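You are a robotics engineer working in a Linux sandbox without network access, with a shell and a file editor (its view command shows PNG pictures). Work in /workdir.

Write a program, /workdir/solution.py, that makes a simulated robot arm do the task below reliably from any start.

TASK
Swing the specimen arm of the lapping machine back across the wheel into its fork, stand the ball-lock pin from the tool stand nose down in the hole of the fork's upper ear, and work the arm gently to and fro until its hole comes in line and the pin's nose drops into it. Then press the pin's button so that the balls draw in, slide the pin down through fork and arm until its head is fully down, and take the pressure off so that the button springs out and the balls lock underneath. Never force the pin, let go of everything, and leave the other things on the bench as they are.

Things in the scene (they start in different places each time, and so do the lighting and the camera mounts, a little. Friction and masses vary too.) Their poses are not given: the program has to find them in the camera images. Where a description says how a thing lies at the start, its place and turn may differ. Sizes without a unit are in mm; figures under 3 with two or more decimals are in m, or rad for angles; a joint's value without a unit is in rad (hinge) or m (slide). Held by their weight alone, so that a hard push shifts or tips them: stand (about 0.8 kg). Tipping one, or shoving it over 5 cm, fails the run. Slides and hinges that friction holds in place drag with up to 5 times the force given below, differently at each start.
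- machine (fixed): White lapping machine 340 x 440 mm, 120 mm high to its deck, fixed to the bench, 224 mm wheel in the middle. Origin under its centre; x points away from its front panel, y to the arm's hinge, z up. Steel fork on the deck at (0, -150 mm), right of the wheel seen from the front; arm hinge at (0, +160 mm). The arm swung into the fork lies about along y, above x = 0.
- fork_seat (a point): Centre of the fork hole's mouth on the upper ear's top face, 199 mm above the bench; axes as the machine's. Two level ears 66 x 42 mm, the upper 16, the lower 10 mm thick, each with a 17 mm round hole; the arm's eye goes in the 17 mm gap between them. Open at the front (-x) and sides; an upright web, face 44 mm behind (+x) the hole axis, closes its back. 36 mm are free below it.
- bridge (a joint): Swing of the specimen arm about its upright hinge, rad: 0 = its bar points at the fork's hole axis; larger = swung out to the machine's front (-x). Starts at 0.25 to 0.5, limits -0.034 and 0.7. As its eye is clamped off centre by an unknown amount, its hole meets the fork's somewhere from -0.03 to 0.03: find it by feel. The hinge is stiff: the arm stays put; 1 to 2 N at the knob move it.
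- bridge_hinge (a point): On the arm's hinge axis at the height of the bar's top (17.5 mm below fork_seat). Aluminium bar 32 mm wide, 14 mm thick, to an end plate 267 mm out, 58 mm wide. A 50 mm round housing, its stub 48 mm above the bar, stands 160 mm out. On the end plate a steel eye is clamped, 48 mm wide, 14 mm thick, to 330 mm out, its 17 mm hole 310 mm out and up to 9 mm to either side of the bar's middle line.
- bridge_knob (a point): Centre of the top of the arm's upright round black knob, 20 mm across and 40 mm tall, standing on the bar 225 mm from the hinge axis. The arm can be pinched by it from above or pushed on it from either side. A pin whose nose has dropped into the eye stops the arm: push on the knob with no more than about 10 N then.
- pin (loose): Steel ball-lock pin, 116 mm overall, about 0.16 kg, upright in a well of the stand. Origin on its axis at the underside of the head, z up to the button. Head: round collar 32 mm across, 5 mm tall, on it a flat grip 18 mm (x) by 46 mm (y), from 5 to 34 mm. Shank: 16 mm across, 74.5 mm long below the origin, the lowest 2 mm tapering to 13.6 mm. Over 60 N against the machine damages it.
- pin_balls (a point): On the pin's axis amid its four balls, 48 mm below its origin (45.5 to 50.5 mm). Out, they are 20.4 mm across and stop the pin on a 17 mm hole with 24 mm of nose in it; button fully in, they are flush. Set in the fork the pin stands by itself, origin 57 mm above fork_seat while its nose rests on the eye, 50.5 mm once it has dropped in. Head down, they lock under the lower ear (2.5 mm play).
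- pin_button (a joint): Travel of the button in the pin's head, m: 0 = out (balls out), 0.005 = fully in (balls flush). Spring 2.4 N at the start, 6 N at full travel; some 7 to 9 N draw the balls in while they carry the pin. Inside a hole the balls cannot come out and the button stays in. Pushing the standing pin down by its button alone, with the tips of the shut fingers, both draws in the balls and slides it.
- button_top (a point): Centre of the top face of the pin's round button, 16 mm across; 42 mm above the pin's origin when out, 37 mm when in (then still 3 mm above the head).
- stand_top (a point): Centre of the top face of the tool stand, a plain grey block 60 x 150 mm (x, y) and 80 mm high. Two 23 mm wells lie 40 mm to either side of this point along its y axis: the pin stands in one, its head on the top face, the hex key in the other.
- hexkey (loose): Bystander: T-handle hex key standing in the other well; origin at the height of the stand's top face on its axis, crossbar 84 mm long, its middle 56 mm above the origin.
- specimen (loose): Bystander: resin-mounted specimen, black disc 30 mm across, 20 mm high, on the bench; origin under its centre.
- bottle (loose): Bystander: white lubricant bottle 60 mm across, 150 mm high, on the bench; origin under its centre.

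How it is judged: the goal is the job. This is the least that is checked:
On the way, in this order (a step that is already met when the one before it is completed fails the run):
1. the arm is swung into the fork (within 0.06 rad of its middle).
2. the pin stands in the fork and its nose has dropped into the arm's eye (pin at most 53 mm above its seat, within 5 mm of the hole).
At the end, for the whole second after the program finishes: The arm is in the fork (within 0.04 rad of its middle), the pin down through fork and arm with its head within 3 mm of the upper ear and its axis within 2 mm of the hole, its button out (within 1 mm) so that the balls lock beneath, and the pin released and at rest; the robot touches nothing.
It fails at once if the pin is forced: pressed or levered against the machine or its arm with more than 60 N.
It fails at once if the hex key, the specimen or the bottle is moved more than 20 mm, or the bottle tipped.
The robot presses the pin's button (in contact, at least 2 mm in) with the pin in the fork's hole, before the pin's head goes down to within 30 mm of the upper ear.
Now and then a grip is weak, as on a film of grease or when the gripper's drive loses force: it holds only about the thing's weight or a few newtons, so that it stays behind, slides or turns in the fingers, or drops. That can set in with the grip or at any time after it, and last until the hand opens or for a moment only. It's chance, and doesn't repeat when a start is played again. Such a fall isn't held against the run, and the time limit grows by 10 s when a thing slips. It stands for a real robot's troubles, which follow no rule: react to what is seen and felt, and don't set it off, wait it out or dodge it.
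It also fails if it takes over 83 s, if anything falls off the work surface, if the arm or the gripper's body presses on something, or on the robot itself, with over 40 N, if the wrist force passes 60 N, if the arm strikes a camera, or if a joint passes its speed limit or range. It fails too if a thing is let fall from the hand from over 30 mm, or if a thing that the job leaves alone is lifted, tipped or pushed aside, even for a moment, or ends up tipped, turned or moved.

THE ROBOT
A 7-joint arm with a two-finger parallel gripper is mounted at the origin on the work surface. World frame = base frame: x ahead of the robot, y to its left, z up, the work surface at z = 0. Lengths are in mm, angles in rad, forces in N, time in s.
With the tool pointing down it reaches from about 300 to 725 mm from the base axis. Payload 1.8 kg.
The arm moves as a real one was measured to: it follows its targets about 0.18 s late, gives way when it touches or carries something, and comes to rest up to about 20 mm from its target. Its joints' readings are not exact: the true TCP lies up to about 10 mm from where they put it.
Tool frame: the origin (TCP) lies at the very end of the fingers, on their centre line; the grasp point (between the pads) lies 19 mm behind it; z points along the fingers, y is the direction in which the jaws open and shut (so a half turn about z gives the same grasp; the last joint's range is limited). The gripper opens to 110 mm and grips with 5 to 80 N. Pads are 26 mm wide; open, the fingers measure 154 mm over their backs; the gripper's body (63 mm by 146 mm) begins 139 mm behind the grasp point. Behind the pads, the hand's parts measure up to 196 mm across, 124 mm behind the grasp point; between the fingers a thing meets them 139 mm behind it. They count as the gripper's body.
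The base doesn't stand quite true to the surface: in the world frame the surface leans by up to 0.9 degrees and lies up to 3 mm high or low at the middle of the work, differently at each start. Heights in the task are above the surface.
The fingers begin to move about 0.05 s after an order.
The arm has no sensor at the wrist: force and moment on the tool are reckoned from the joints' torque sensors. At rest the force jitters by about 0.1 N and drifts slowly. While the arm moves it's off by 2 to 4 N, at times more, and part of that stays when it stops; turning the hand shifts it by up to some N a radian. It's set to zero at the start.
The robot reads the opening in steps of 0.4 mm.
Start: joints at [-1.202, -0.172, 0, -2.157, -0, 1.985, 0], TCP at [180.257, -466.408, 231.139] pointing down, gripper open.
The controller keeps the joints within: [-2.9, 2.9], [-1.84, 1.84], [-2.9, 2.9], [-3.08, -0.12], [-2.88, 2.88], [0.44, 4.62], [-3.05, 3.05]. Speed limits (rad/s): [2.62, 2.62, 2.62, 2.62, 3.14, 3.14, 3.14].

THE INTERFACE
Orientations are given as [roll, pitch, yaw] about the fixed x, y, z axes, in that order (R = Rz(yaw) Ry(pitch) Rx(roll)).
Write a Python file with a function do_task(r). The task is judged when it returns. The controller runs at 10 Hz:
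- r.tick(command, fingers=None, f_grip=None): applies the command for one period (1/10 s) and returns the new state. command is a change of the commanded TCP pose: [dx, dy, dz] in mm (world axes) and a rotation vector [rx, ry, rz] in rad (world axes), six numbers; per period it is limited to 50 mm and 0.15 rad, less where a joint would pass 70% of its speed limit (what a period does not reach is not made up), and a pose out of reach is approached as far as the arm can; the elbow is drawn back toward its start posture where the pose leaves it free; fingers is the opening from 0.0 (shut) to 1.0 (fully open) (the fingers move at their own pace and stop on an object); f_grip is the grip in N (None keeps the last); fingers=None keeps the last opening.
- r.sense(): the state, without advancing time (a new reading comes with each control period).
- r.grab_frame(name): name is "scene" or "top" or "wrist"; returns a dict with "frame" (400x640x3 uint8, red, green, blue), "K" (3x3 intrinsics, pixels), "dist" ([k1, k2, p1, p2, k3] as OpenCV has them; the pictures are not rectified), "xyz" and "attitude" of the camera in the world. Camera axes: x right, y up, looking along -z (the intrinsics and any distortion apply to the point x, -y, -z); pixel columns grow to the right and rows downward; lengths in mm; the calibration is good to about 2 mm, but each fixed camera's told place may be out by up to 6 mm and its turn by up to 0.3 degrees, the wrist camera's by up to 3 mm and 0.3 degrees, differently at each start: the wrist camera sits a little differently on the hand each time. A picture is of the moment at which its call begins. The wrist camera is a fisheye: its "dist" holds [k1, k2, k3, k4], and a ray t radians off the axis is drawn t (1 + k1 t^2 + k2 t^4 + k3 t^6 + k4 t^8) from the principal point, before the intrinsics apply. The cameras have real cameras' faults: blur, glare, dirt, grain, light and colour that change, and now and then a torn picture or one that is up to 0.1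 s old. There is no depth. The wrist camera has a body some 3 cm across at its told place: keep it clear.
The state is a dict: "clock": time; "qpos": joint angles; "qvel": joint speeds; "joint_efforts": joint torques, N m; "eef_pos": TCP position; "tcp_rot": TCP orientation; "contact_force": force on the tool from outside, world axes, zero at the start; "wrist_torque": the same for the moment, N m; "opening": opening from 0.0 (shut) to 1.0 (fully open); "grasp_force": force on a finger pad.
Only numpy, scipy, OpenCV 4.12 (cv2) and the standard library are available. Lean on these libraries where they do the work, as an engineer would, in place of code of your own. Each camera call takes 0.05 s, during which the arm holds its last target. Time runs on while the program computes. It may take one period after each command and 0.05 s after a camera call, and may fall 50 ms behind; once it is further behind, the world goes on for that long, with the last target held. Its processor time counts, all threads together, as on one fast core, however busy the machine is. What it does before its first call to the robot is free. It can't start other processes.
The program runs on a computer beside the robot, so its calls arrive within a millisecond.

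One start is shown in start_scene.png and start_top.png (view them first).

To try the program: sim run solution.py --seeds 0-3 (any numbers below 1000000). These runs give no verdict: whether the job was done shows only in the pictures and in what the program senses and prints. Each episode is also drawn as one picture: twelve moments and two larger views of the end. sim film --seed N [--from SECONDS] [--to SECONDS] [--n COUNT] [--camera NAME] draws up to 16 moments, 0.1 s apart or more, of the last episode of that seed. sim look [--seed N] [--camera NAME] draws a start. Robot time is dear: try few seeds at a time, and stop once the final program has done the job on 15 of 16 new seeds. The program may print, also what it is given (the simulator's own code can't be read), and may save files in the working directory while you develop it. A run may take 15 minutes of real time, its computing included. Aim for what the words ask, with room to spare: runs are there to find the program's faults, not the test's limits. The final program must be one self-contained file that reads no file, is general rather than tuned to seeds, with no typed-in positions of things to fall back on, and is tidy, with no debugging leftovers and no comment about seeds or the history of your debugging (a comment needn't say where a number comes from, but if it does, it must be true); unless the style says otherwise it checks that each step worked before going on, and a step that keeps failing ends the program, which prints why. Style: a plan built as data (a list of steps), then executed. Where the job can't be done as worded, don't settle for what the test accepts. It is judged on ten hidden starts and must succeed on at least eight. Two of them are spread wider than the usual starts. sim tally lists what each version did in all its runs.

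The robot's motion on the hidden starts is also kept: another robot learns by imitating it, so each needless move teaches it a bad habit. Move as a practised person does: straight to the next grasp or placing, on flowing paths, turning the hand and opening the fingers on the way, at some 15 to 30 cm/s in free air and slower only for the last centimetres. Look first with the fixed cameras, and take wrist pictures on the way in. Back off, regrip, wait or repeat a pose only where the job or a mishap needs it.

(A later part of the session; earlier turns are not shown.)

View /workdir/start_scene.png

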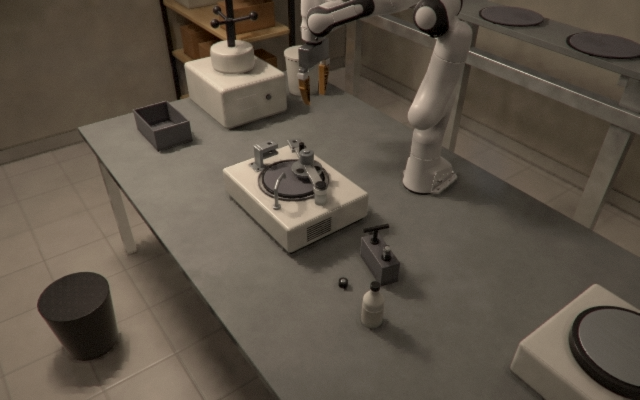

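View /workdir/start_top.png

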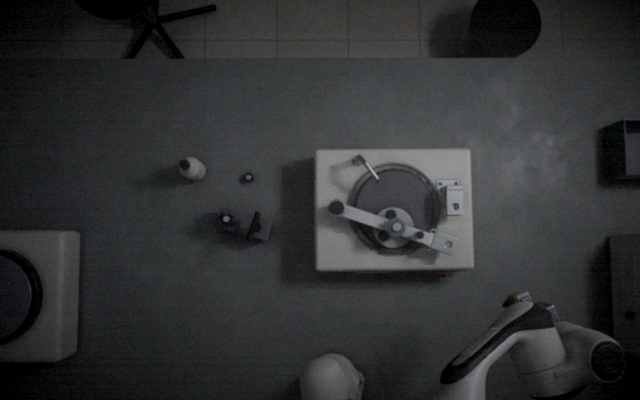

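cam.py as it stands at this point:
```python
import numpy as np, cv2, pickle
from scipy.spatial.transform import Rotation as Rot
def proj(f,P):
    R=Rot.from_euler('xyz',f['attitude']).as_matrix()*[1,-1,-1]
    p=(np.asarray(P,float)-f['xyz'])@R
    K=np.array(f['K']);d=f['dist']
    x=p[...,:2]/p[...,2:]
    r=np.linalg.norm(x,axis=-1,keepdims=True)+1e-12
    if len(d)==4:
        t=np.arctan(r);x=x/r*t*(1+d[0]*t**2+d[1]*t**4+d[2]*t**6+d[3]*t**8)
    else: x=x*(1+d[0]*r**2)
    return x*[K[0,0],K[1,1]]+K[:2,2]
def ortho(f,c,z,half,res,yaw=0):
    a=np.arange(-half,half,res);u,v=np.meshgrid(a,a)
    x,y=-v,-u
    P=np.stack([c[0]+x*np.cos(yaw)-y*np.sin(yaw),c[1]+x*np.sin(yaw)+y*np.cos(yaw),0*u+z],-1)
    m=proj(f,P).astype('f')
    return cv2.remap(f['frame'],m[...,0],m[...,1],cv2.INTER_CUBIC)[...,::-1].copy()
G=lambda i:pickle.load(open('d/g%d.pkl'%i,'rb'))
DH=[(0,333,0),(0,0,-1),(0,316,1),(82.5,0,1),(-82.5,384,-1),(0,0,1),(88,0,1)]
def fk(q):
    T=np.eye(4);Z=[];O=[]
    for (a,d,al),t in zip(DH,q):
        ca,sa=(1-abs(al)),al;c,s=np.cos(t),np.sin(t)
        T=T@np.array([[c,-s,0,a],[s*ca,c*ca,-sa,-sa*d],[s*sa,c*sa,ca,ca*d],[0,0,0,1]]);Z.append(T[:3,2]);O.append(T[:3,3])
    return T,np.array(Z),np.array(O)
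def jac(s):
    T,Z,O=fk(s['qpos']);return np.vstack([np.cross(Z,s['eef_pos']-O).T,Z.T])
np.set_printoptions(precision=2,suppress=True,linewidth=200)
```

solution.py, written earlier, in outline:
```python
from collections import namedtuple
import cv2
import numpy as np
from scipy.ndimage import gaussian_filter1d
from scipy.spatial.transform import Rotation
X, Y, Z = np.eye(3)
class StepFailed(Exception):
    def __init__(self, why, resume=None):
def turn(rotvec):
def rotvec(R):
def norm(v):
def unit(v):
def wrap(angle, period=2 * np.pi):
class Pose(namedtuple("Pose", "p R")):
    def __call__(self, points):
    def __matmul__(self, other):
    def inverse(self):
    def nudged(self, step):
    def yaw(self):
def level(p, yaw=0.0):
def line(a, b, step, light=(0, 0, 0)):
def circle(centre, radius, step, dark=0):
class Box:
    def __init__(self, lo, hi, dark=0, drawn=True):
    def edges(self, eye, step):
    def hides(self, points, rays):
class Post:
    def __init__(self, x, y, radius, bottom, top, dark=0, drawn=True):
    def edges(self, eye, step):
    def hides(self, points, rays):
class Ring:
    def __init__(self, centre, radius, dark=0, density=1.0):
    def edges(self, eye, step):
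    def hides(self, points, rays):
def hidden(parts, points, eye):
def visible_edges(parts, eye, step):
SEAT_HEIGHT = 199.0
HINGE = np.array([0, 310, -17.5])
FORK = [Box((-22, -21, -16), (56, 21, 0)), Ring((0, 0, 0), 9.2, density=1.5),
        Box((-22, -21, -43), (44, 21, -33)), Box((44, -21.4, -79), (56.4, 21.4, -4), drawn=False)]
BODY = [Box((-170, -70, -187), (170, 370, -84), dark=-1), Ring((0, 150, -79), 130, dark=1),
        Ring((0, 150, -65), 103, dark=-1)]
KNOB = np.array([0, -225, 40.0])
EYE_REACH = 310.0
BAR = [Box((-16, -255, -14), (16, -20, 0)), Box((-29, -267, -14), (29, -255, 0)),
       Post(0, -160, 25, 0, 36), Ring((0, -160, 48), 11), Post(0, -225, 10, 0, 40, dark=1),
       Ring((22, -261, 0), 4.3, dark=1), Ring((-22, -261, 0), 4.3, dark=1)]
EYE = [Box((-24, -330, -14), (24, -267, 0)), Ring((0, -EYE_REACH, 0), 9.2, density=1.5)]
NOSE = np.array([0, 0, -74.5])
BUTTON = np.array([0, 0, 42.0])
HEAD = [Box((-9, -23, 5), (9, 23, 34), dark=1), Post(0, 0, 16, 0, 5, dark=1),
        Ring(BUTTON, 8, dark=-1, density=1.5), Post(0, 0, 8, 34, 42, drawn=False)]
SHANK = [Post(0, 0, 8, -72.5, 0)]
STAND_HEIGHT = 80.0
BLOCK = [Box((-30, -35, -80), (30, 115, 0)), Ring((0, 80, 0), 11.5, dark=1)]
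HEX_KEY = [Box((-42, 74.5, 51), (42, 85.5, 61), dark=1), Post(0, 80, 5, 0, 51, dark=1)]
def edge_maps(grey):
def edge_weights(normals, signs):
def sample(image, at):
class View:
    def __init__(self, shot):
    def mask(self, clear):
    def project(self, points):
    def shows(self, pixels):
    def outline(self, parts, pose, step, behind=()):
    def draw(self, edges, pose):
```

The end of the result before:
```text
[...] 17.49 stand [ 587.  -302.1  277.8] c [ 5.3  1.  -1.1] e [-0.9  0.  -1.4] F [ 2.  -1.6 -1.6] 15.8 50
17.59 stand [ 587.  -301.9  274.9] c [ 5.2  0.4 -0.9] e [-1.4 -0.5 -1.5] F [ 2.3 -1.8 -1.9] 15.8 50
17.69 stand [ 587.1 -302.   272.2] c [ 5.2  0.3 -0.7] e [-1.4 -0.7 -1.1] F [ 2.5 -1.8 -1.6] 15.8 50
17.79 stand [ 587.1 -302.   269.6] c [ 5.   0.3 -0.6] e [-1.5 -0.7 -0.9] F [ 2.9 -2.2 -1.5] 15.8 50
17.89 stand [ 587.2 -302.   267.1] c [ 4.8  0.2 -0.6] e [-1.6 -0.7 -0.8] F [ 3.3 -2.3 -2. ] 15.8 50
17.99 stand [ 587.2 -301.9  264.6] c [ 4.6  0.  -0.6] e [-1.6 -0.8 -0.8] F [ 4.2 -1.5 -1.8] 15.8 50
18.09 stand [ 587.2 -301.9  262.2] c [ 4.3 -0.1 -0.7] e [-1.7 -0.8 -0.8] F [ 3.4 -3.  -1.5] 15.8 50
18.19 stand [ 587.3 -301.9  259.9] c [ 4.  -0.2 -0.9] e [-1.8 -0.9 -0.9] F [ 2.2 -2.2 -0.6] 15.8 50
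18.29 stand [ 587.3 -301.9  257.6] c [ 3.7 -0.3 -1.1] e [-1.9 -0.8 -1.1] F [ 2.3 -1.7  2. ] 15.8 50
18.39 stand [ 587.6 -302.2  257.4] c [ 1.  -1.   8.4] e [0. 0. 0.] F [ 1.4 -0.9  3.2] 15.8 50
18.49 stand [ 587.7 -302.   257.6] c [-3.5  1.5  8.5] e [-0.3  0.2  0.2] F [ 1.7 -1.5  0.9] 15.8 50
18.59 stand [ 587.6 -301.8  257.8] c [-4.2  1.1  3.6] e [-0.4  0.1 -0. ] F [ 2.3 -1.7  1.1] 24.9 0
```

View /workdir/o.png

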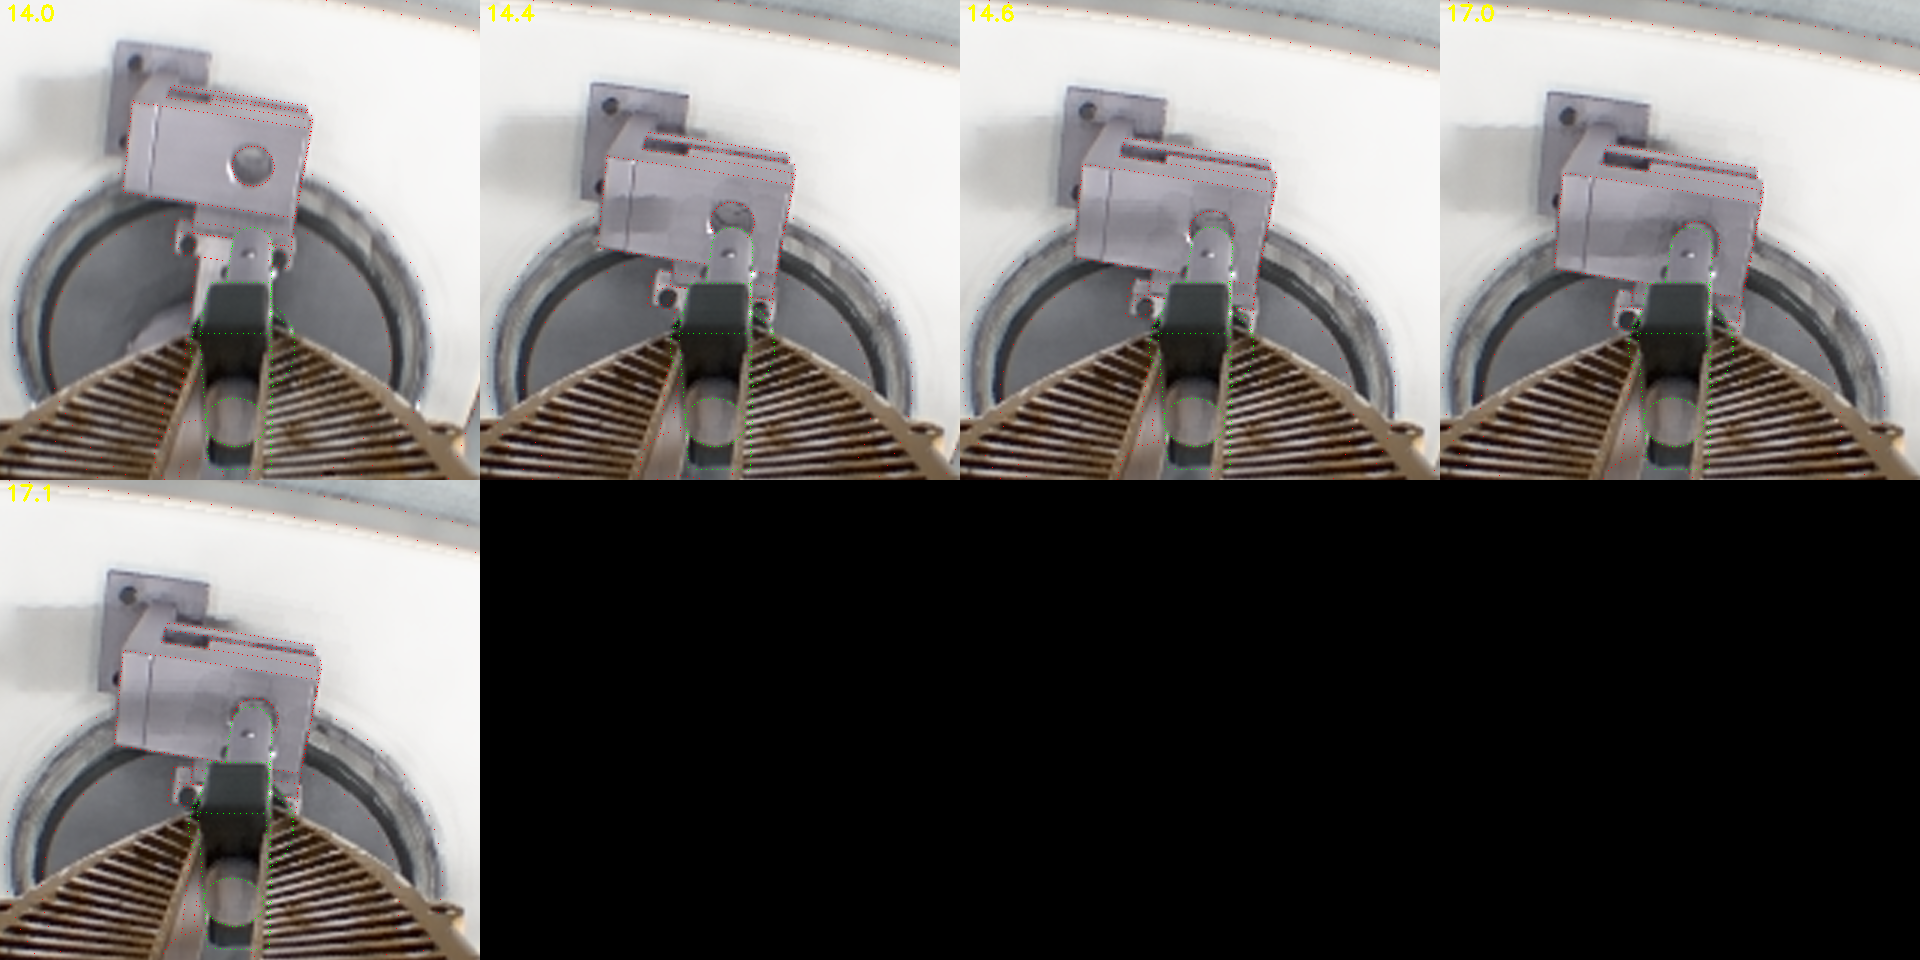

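```bash
cd /workdir; python3 - <<'E'
from cam import *
np.set_printoptions(precision=1)
for i in range(9):
    L=pickle.load(open('d/b/r%d.pkl'%i,'rb'));T=L['ticks']
    z=lambda n:[t[0]['eef_pos'][2] for t in T if t[4].startswith(n)]
    st=[f['P'][0][0][2] for f in L['fits'] if f['who']=='see_stand'];m=[f['P'][0][0][2] for f in L['fits'] if f['who']=='see_machine']
    print(i,'cal',L['fits'][0]['x'][:3],'stand',np.array(st),'grasp %.1f'%z('carry')[0],'ins %.1f'%min(z('stand')),'seat knob %.1f fork %.1f'%(m[3],m[-1]))
    P=[t[0] for t in T if t[4].startswith('press')][10:]
    print('    ',' '.join('%.1f:%.0f'%(s['eef_pos'][2],s['grasp_force']*2) for s in P if s['grasp_force']>.2), P and Rot.from_euler('xyz',P[-1]['tcp_rot']).as_matrix()[2,0].round(2))
E
python3 show.py t 6 12 16.8 3; python3 show.py f 6 10 99
```

View /workdir/o.png

```text
0 cal [-1.9  0.6 -1.5] stand [80.9 84.  85.8] grasp 100.2 ins 264.3 seat knob 206.3 fork 204.7
     296.3:4 294.9:4 293.4:6 244.9:3 243.8:4 243.2:4 241.6:5 240.5:10 240.3:12 240.0:13 239.8:15 239.6:17 239.4:19 -0.1
1 cal [-1.4 -2.7 -0.9] stand [75.6 74.1 75.8] grasp 91.0 ins 260.6 seat knob 204.9 fork 201.9
     294.1:64 294.2:64 294.3:64 293.7:64 293.3:64 292.0:64 290.1:65 286.1:63 245.0:3 243.3:4 242.8:4 241.6:5 239.7:10 239.6:9 239.2:13 239.0:14 238.8:16 -0.13
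2 cal [-2.2  0.5 -0.3] stand [81.1 83.  85. ] grasp 100.1 ins 264.4 seat knob 203.6 fork 200.0
     292.1:4 290.5:4 289.6:5 241.6:3 239.8:5 237.9:6 237.3:9 237.0:12 236.8:14 236.5:16 236.3:18 -0.09
3 cal [ 0.1 -0.4 -1.9] stand [73.3 69.  70.2] grasp 85.7 ins 254.2 seat knob 201.2 fork 192.9
     288.7:60 288.5:60 288.3:60 287.8:60 286.3:60 283.9:60 276.6:60 268.1:60 261.9:60 255.9:60 251.1:60 247.2:60 243.1:60 239.0:60 236.1:60 234.9:60 233.6:64 233.3:65 233.1:67 232.9:69 232.7:71 0.0
4 cal [ 0.6 -0.8  1.6] stand [80.7 78.7 78.7] grasp 93.6 ins 286.9 seat knob 208.8 fork 205.2
      []
5 cal [2.  0.5 0.6] stand [77.  77.8 78.8] grasp 93.6 ins 257.4 seat knob 200.7 fork 199.0
     291.2:1 289.0:4 287.9:5 286.3:6 239.9:3 237.5:4 236.8:5 235.2:6 234.4:10 234.2:13 234.0:15 233.8:16 233.5:19 -0.03
6 cal [-0.5  0.1 -1.8] stand [79.3 77.5 77.9] grasp 94.2 ins 285.2 seat knob 208.3 fork 207.6
      0.01
7 cal [-0.6 -0.9 -0.9] stand [81.2 77.6 81.3] grasp 96.1 ins 259.1 seat knob 202.0 fork 198.4
     292.7:3 291.3:4 290.1:5 288.2:5 242.3:3 239.7:4 238.0:5 236.7:11 236.6:11 236.4:13 236.2:15 236.0:17 235.7:19 -0.02
8 cal [-1.2 -1.5 -0.2] stand [81.3 81.5 80.5 80.9] grasp 92.7 ins 262.0 seat knob 207.4 fork 203.8
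     295.2:5 294.4:4 266.4:1 246.6:3 244.4:4 242.7:5 241.3:9 241.4:7 240.8:12 240.6:13 240.4:14 240.2:16 239.9:18 -0.21
12.04 take  [432.3 349.1  93.4] c [3.5 8.8 4.8] e [-0.1  1.5 -0. ] F [-1.2  1.1  0.9] 42.0 0
12.34 take  [432.5 349.9  94.8] c [0.3 7.1 2.1] e [-0.7  0.9 -1.6] F [-1.7 -0.9 -0.7] 15.8 55
12.64 carry [432.7 350.4  96.8] c [-0.8  3.9 31.6] e [-0.2 -0.1  0.8] F [-1.2 -1.7 -2.6] 15.8 38
12.94 carry [433.4 350.2 129.5] c [ 0.7 -1.1 62.8] e [-0.2 -0.4  3.9] F [-1.   0.2 -3.6] 15.8 38
13.24 carry [435.5 349.8 209.5] c [  1.2 -14.7  60.1] e [-2.4 -1.3  1.4] F [-0.3  0.6 -1.4] 15.8 38
13.54 carry [440.8 325.  288.2] c [  5.1 -35.2  47.6] e [-2.1 -1.  -1.6] F [-1.1  0.2 -0.9] 15.8 38
13.84 carry [454.9 265.5 341.2] c [  1.  -52.4  16.7] e [-2.  -1.1 -2.5] F [-0.3  0.8 -0.9] 15.8 38
14.14 carry [475.2 184.5 357.7] c [ 10.2 -45.5   2.7] e [-1.9  3.8 -2.8] F [-0.  -0.2 -0.5] 15.8 38
14.44 carry [493.8 105.1 356.6] c [ 13.1 -48.2   5.5] e [-0.6  1.2 -0.7] F [-0.5  0.6 -1.6] 15.8 38
14.74 carry [511.   24.  357.3] c [ 29.1 -49.6   7.4] e [ 1.   1.3 -0.6] F [-0.3 -1.1 -0.7] 15.8 38
15.04 carry [533.3 -56.4 357.7] c [ 18.9 -47.    8.9] e [ 1.  -1.4 -2.1] F [ 0.4 -1.7 -1.6] 15.8 38
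15.34 carry [ 552.6 -138.3  357.5] c [ 20.3 -43.4   8.5] e [ 1.   0.7 -0.6] F [ 0.9 -1.4 -0.4] 15.8 38
15.69 carry [ 570.7 -212.2  352.2] c [ 18.4 -23.3  -2.9] e [ 0.8  4.9 -2.4] F [ 2.  -1.  -0.8] 15.8 38
16.04 carry [ 575.6 -248.6  327.8] c [ 9.   0.1 -4.4] e [ 1.2 -0.2 -1.2] F [ 0.2 -2.7 -1.2] 15.8 38
16.39 carry [ 578.2 -251.8  313.5] c [2.3 5.6 3.5] e [0.2 1.4 0.3] F [ 0.6 -2.2 -0.3] 15.8 38
16.74 carry [ 577.8 -252.3  305. ] c [-0.3  2.2  7.4] e [ 0.6  1.9 -0.4] F [ 2.1 -3.1 -1.3] 15.8 38
10.79 see_stand [436.3 344.   79.3] [-1.3  0.4] [44 56] [-0.9 -3.2  0. ] 0.29
11.04 see_stand [435.8 344.9  77.5] [-2.3  0.3] [38 62] [ 0.5 -3.8 -0. ] 0.30
11.29 see_stand [434.3 344.7  77.9] [-3.5  0.1] [37 62] [ 1.2 -4.8  0. ] 0.37
15.44 see_pin [ 559.3 -162.5  341.1] [0.9 9.6] [44] nose in tool [21.   0.1 88.8]
15.44 see_machine [ 578.3 -250.3  205.9] [-16.7   0.2] [48 62 30 37] miss 0.43 off 2.96
15.89 see_pin [ 575.9 -236.5  322.3] [17.4 20.4] [51] nose in tool [22.2 -0.1 88.4]
15.89 see_machine [ 579.  -249.8  207.1] [-18.3   4.4] [42 63 34 46] miss 0.16 off 2.94
16.14 see_pin [ 577.6 -250.3  305.6] [23.7 21.7] [65] nose in tool [22.7 -0.  88.3]
16.14 see_machine [ 579.  -249.3  207.6] [-19.9   5.4] [34 54 35 67] miss 0.25 off 2.92
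16.39 see_pin [ 579.2 -250.5  296.8] [15.4 13.2] [68] nose in tool [22.9  0.1 88.3]
16.39 see_machine [ 578.7 -249.2  207.6] [-22.1   5. ] [43 55 33 65] miss 0.39 off 2.90
19.34 see_pin [ 571.8 -249.4  268.7] [ 2.3 -2.3] [7] nose in tool [ 15.4   2.  115.6]
```

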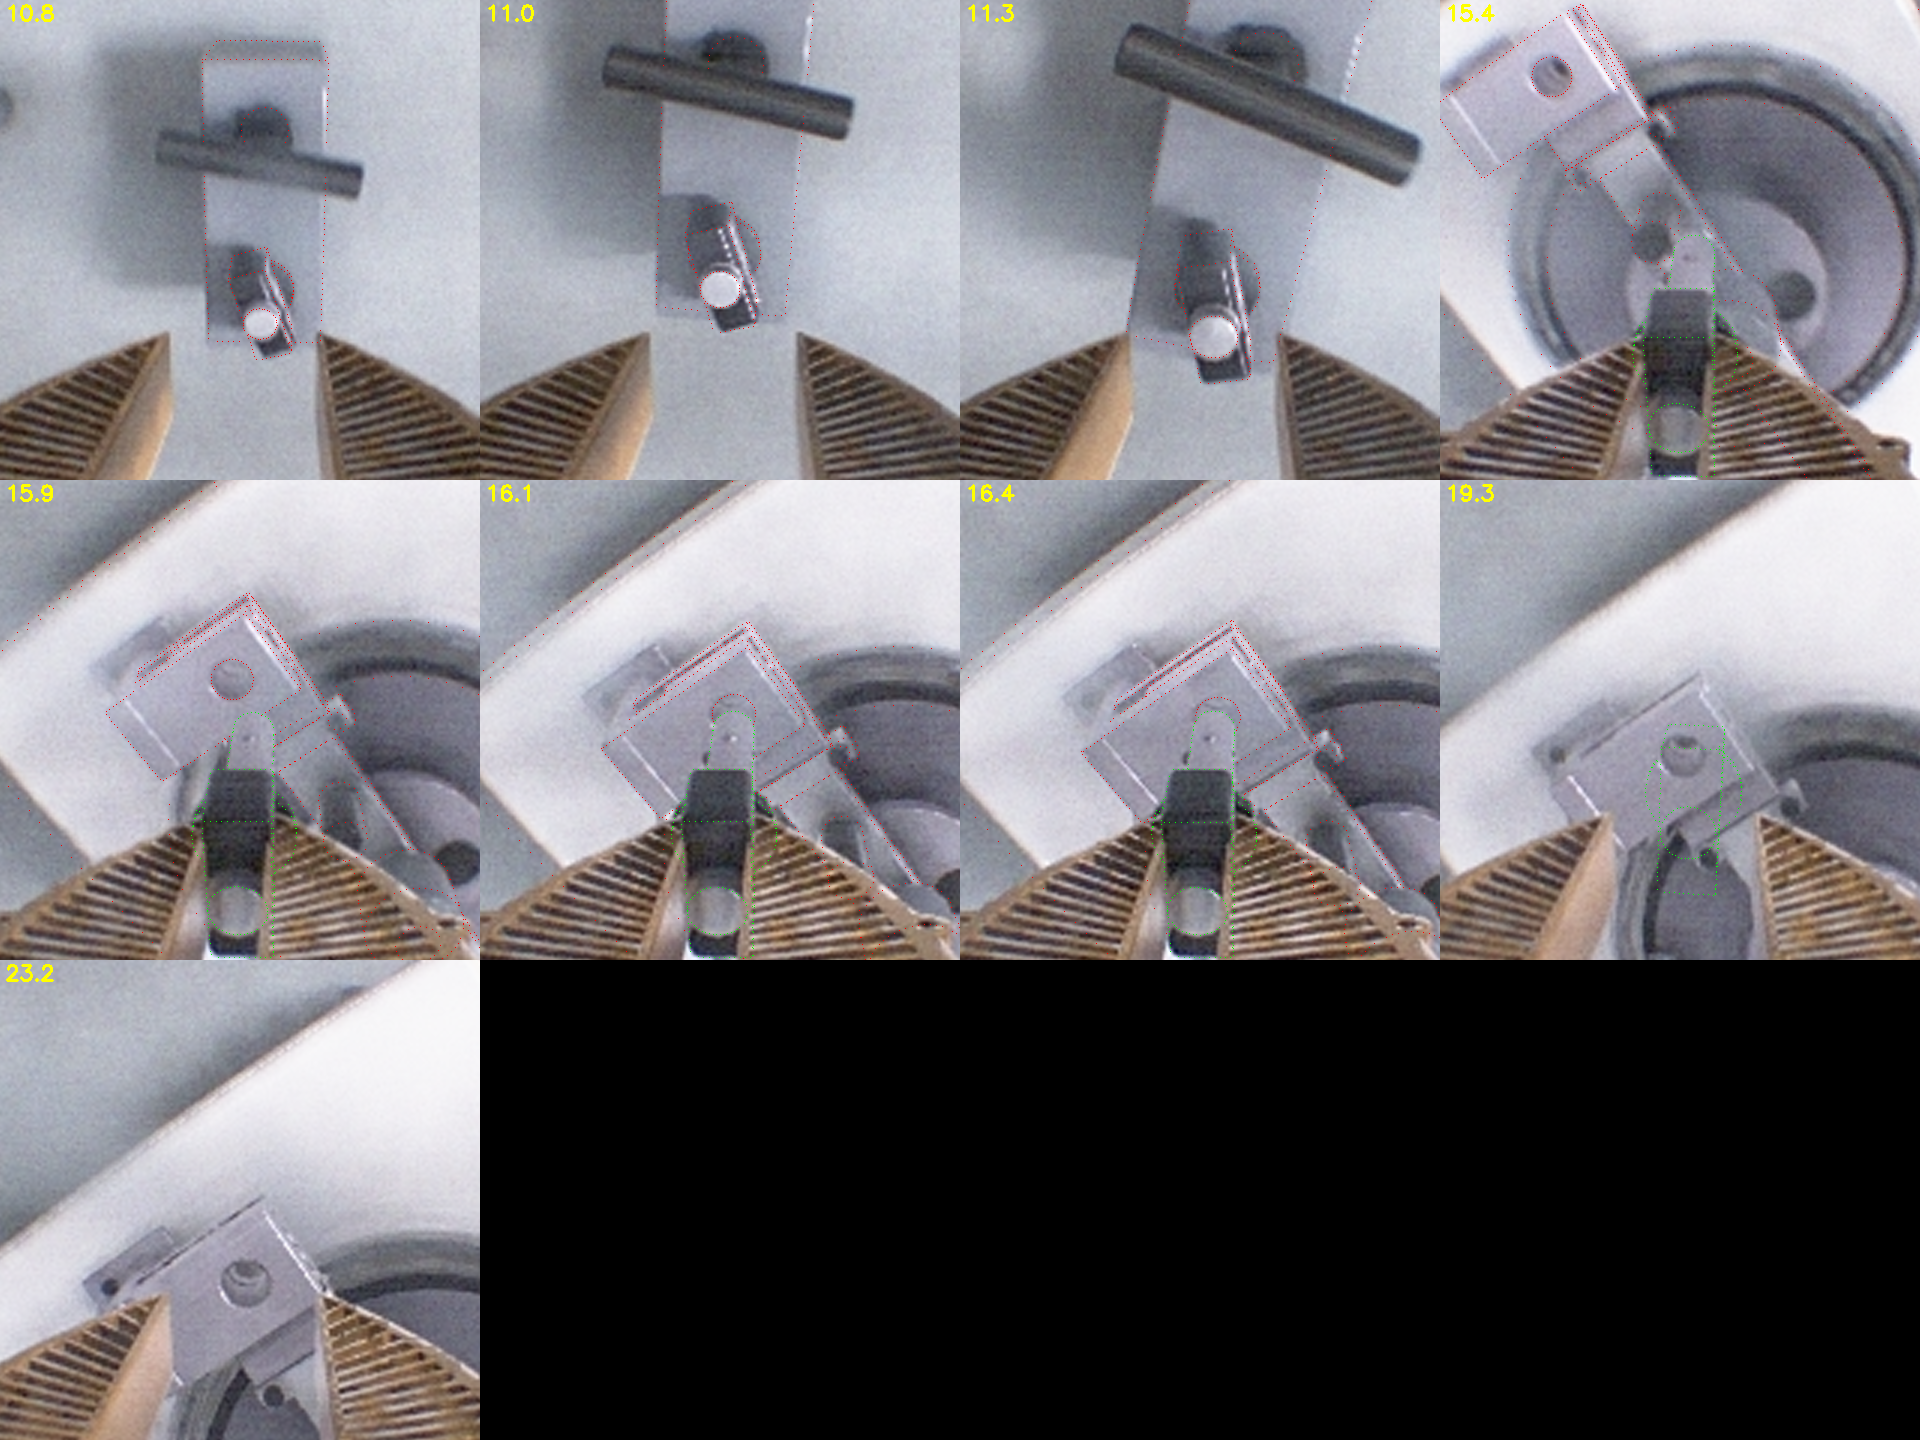

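```bash
cd /workdir; cat > t5.py <<'E'
import os;os.environ['OPENBLAS_NUM_THREADS']='1'
import solution as S,pickle
from solution import *
from cam import jac
np.set_printoptions(precision=1,suppress=True,linewidth=200)
H={0:10.6,1:7.6,2:13.9,3:5.4,5:8.2,7:7.6,8:10};ZS={0:203.2,1:202.5,2:200,3:198.3,5:198.7,7:201,8:201.5}
LL={i:pickle.load(open('d/b/r%d.pkl'%i,'rb')) for i in H}
def view(L,F,lat=0):
    n,f,s=L['frames'][F['frame']];c=WristCamera(type('R',(),{'grab_frame':lambda a,b:f})());c.mount=tool_pose(s).inverse()@Pose(*F['cam']);v=c.look(s)
    tw=jac(s)@s['qvel']*-lat;t=tool_pose(s);v.pose=Pose(t.p+tw[:3],turn(tw[3:])@t.R)@c.mount;return v,t
fits=lambda L,w:[F for F in L['fits'] if F['who']==w]
def head(a,b=8):S.HEAD[:3]=[Box((-9+a,-23+a,5),(9-a,23-a,34-a),dark=1),Post(0,0,16-a,0,5,dark=1),Ring(BUTTON,b,dark=-1,density=1.5)]
if __name__=='__main__':
  for lat in(0,.01,.02,.03):
    D=[]
    for i,L in LL.items():
        P=[]
        for F in fits(L,'see_machine')[:4]+[f for f in fits(L,'see_machine') if f['frame']>fits(L,'see_stand')[0]['frame']][:4]:P.append((view(L,F,lat)[0].pose@Pose(*F['cam']).inverse())(F['P'][0][0]))
        D.append(np.r_[P[0]-P[3],P[1]-P[3],P[2]-P[3],P[4]-P[7],P[5]-P[7]])
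    print(lat,np.mean(D,0),np.std(D,0))
  for a,b in[(0,8),(.3,8),(.3,7.6),(.6,7.6),(.9,7.6)]:
    head(a,b);E=[]
    for i,L in LL.items():
        e=[]
        for F in fits(L,'see_pin')[:4]:
            v,t=view(L,F);p=Pose(*F['P'][0])
            for k in range(3):p=see_pin(v,p,[1,4,6,.02,.006,.01],0)[1]
            e.append(p.inverse()(t.p)[2]-H[i])
        E.append([np.median(e),np.std(e)])
    print('hand',a,b,*np.array(E).T)
    for c in(0,.5,1):
        S.BLOCK[0]=Box((-30+c,-35+c,-80),(30-c,115-c,-c));E=[]
        for i,L in LL.items():
            e=[];zt=[t[0]['eef_pos'][2] for t in L['ticks'] if t[4][:5]=='carry'][0]-H[i]
            for F in fits(L,'see_stand')[-3:]:
                v,t=view(L,F,.015);w,p=[Pose(*q) for q in F['P']]
                for k in range(3):w,p=see_stand(v,w,p,4) or (w,p)
                e.append(p.p[2]-zt)
            E.append(e)
        print('  stand',c,*np.array(E).T)
E
python3 t5.py; python3 - <<'E'
from t5 import *
ims=[]
for i in(3,7,2):
  L=LL[i]
  for F in(fits(L,'see_stand')[-1],fits(L,'see_pin')[2]):
    f=L['frames'][F['frame']][1];k=6;x,y=245,135;im=cv2.warpAffine(f['frame'][...,::-1],np.array([[k,0,-x*k],[0,k,-y*k]],float),(600,800),flags=cv2.INTER_CUBIC);im=(255*(im/255)**.6).astype('u1')
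    for q in np.vstack(F['px']):cv2.circle(im,tuple(np.round((q-[x,y])*k).astype(int).tolist()),1,(0,0,255),-1)
    ims.append(im)
cv2.imwrite('o.png',np.vstack([np.hstack(ims[::2]),np.hstack(ims[1::2])]))
E
```

View /workdir/o.png

```text
0 [ 1.7 -4.3 -1.8  1.5 -2.5 -1.9  0.7 -1.3 -1.1 -1.4 -1.9  1.6 -0.3 -0.7  0.4] [0.7 0.5 0.7 0.6 0.3 0.8 0.3 0.2 0.8 0.5 0.8 2.3 0.3 0.3 0.7]
0.01 [-0.  -5.5 -1.7 -0.  -3.3 -1.7 -0.1 -1.9  0.1 -1.8  0.7  1.3 -0.5  0.4  0.7] [0.7 0.5 0.7 0.6 0.4 0.8 0.4 0.3 0.8 0.6 0.8 2.2 0.5 0.3 0.7]
0.02 [-1.8 -6.7 -1.6 -1.6 -4.  -1.5 -0.9 -2.4  1.2 -2.1  3.2  0.9 -0.7  1.5  1.1] [0.8 0.6 0.7 0.6 0.5 0.8 0.5 0.5 0.9 0.9 0.7 2.1 0.8 0.3 0.6]
0.03 [-3.5 -7.9 -1.5 -3.1 -4.8 -1.3 -1.7 -2.9  2.3 -2.5  5.7  0.6 -0.8  2.6  1.5] [1.  0.7 0.8 0.7 0.7 0.9 0.6 0.7 0.9 1.3 0.7 2.1 1.  0.3 0.6]
hand 0 8 [ 9.5  8.7  9.2  8.8 10.5 10.3  7.7] [0.6 0.1 0.2 0.2 0.3 0.4 0.8]
  stand 0 [ -6.1 -15.7  -3.  -15.   -7.1  -7.2   3.1] [ -0.2  -8.2   0.4  -9.4  -5.8 -10.1   0.5] [-9.4 -4.5  1.4 -7.3 -7.  -3.6 -1.3]
  stand 0.5 [ -2.7 -13.9  -1.  -12.9  -6.4  -7.3   6.6] [-5.4 -8.   3.1 -6.7 -6.7 -6.6  3.3] [-7.  -3.6  2.9 -4.9 -5.8 -7.2  1.5]
  stand 1 [  0.3 -10.5  -0.7 -10.1  -7.9  -7.3   8.7] [-1.5 -6.3  3.9 -5.5 -8.6 -3.4  3. ] [-3.8 -3.8 -5.3 -3.2 -5.6 -5.6  0.7]
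hand 0.3 8 [7.4 6.6 7.2 7.  8.2 8.2 5.3] [0.3 0.2 0.1 0.2 0.6 0.2 0.2]
  stand 0 [ -6.3 -14.2  -2.6 -14.6  -8.   -5.5   3.8] [-0.  -7.1  0.6 -8.8 -4.4 -8.   2. ] [-1.4 -3.3  1.1 -6.6 -0.2 -2.4  0.4]
  stand 0.5 [ -2.5 -12.4  -0.7 -12.5  -5.7  -5.1   7.6] [ 0.9 -6.6  3.2 -6.1 -0.6 -5.9  4.7] [-6.2 -2.9  2.6 -4.3 -3.5 -3.4  2.4]
  stand 1 [ 0.5 -9.6  1.1 -9.5 -5.7 -7.3 10.4] [-0.8 -4.7  5.6 -2.7 -6.7 -3.1  6.9] [-3.1 -1.  -4.4 -2.3 -4.5 -4.   4.1]
hand 0.3 7.6 [7.2 6.2 6.7 6.2 8.1 7.3 5.3] [0.6 0.2 0.2 0.4 0.6 0.2 0.4]
  stand 0 [ -6.3 -13.3  -2.6 -14.5  -7.6  -5.4   4.3] [-0.1 -6.   1.  -8.2 -3.2 -6.8  2.6] [-0.6 -3.4  1.7 -6.2  0.5 -0.9  0.8]
  stand 0.5 [ -2.7 -11.1  -0.3 -12.2  -5.   -4.7   8. ] [ 1.1 -6.3  3.7 -5.1  0.4 -5.2  5.3] [-6.2 -2.9  3.9 -3.8 -2.1  0.1  3.5]
  stand 1 [ 0.5 -8.4  1.9 -9.2 -4.1 -7.3 11.8] [-0.9 -3.7  6.1 -1.7 -1.7 -2.4  8.1] [-2.3 -0.7  5.1 -1.4 -1.9 -1.5  5.5]
hand 0.6 7.6 [4.5 3.9 4.  4.2 5.5 4.8 1.6] [0.4 0.3 0.1 0.3 0.4 0.1 0.8]
  stand 0 [ -6.4 -11.3  -2.4 -13.8  -5.5  -7.3   5.2] [ 0.2 -4.8  1.3 -7.8 -1.  -4.   4.6] [ 0.4 -0.6  1.9  0.6  1.1  0.3  3.8]
  stand 0.5 [ -2.9  -9.4   0.  -11.2  -3.7  -7.3   8.9] [ 2.6 -4.5  3.9 -4.9  1.7 -3.8  7. ] [-5.2  1.2  4.1 -2.8 -1.   1.2  5.4]
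  stand 1 [ 0.1 -6.8  2.  -8.8 -2.2 -7.3 13.4] [ 1.  -2.5  6.7 -1.  -0.8 -1.5 10.3] [-1.7  1.4  5.8  2.   0.2 -0.5  7.8]
hand 0.9 7.6 [ 2.2  2.   1.8  2.4  2.9  2.7 -1.7] [0.3 0.3 0.2 0.2 0.4 0.1 0.9]
  stand 0 [ -5.6  -9.8  -2.1 -11.5  -4.8  -7.3   6.7] [ 0.6 -3.5  1.5 -7.4  0.5 -2.3  6.8] [1.5 1.  2.1 1.2 1.4 2.1 5.9]
  stand 0.5 [ -2.6  -8.5   0.8 -10.4  -0.3  -2.9  10. ] [ 2.9 -3.1  4.2 -4.   3.1 -2.2  8.4] [-4.6  2.8  4.2  0.3  1.3  4.7  7.3]
  stand 1 [ 0.1 -6.5  3.2 -7.7 -1.  -7.3 14.1] [ 3.8 -2.   8.3 -1.2  5.7 -0.7 11.7] [-1.   3.3  6.1  3.2  1.6  0.3  9.7]
```

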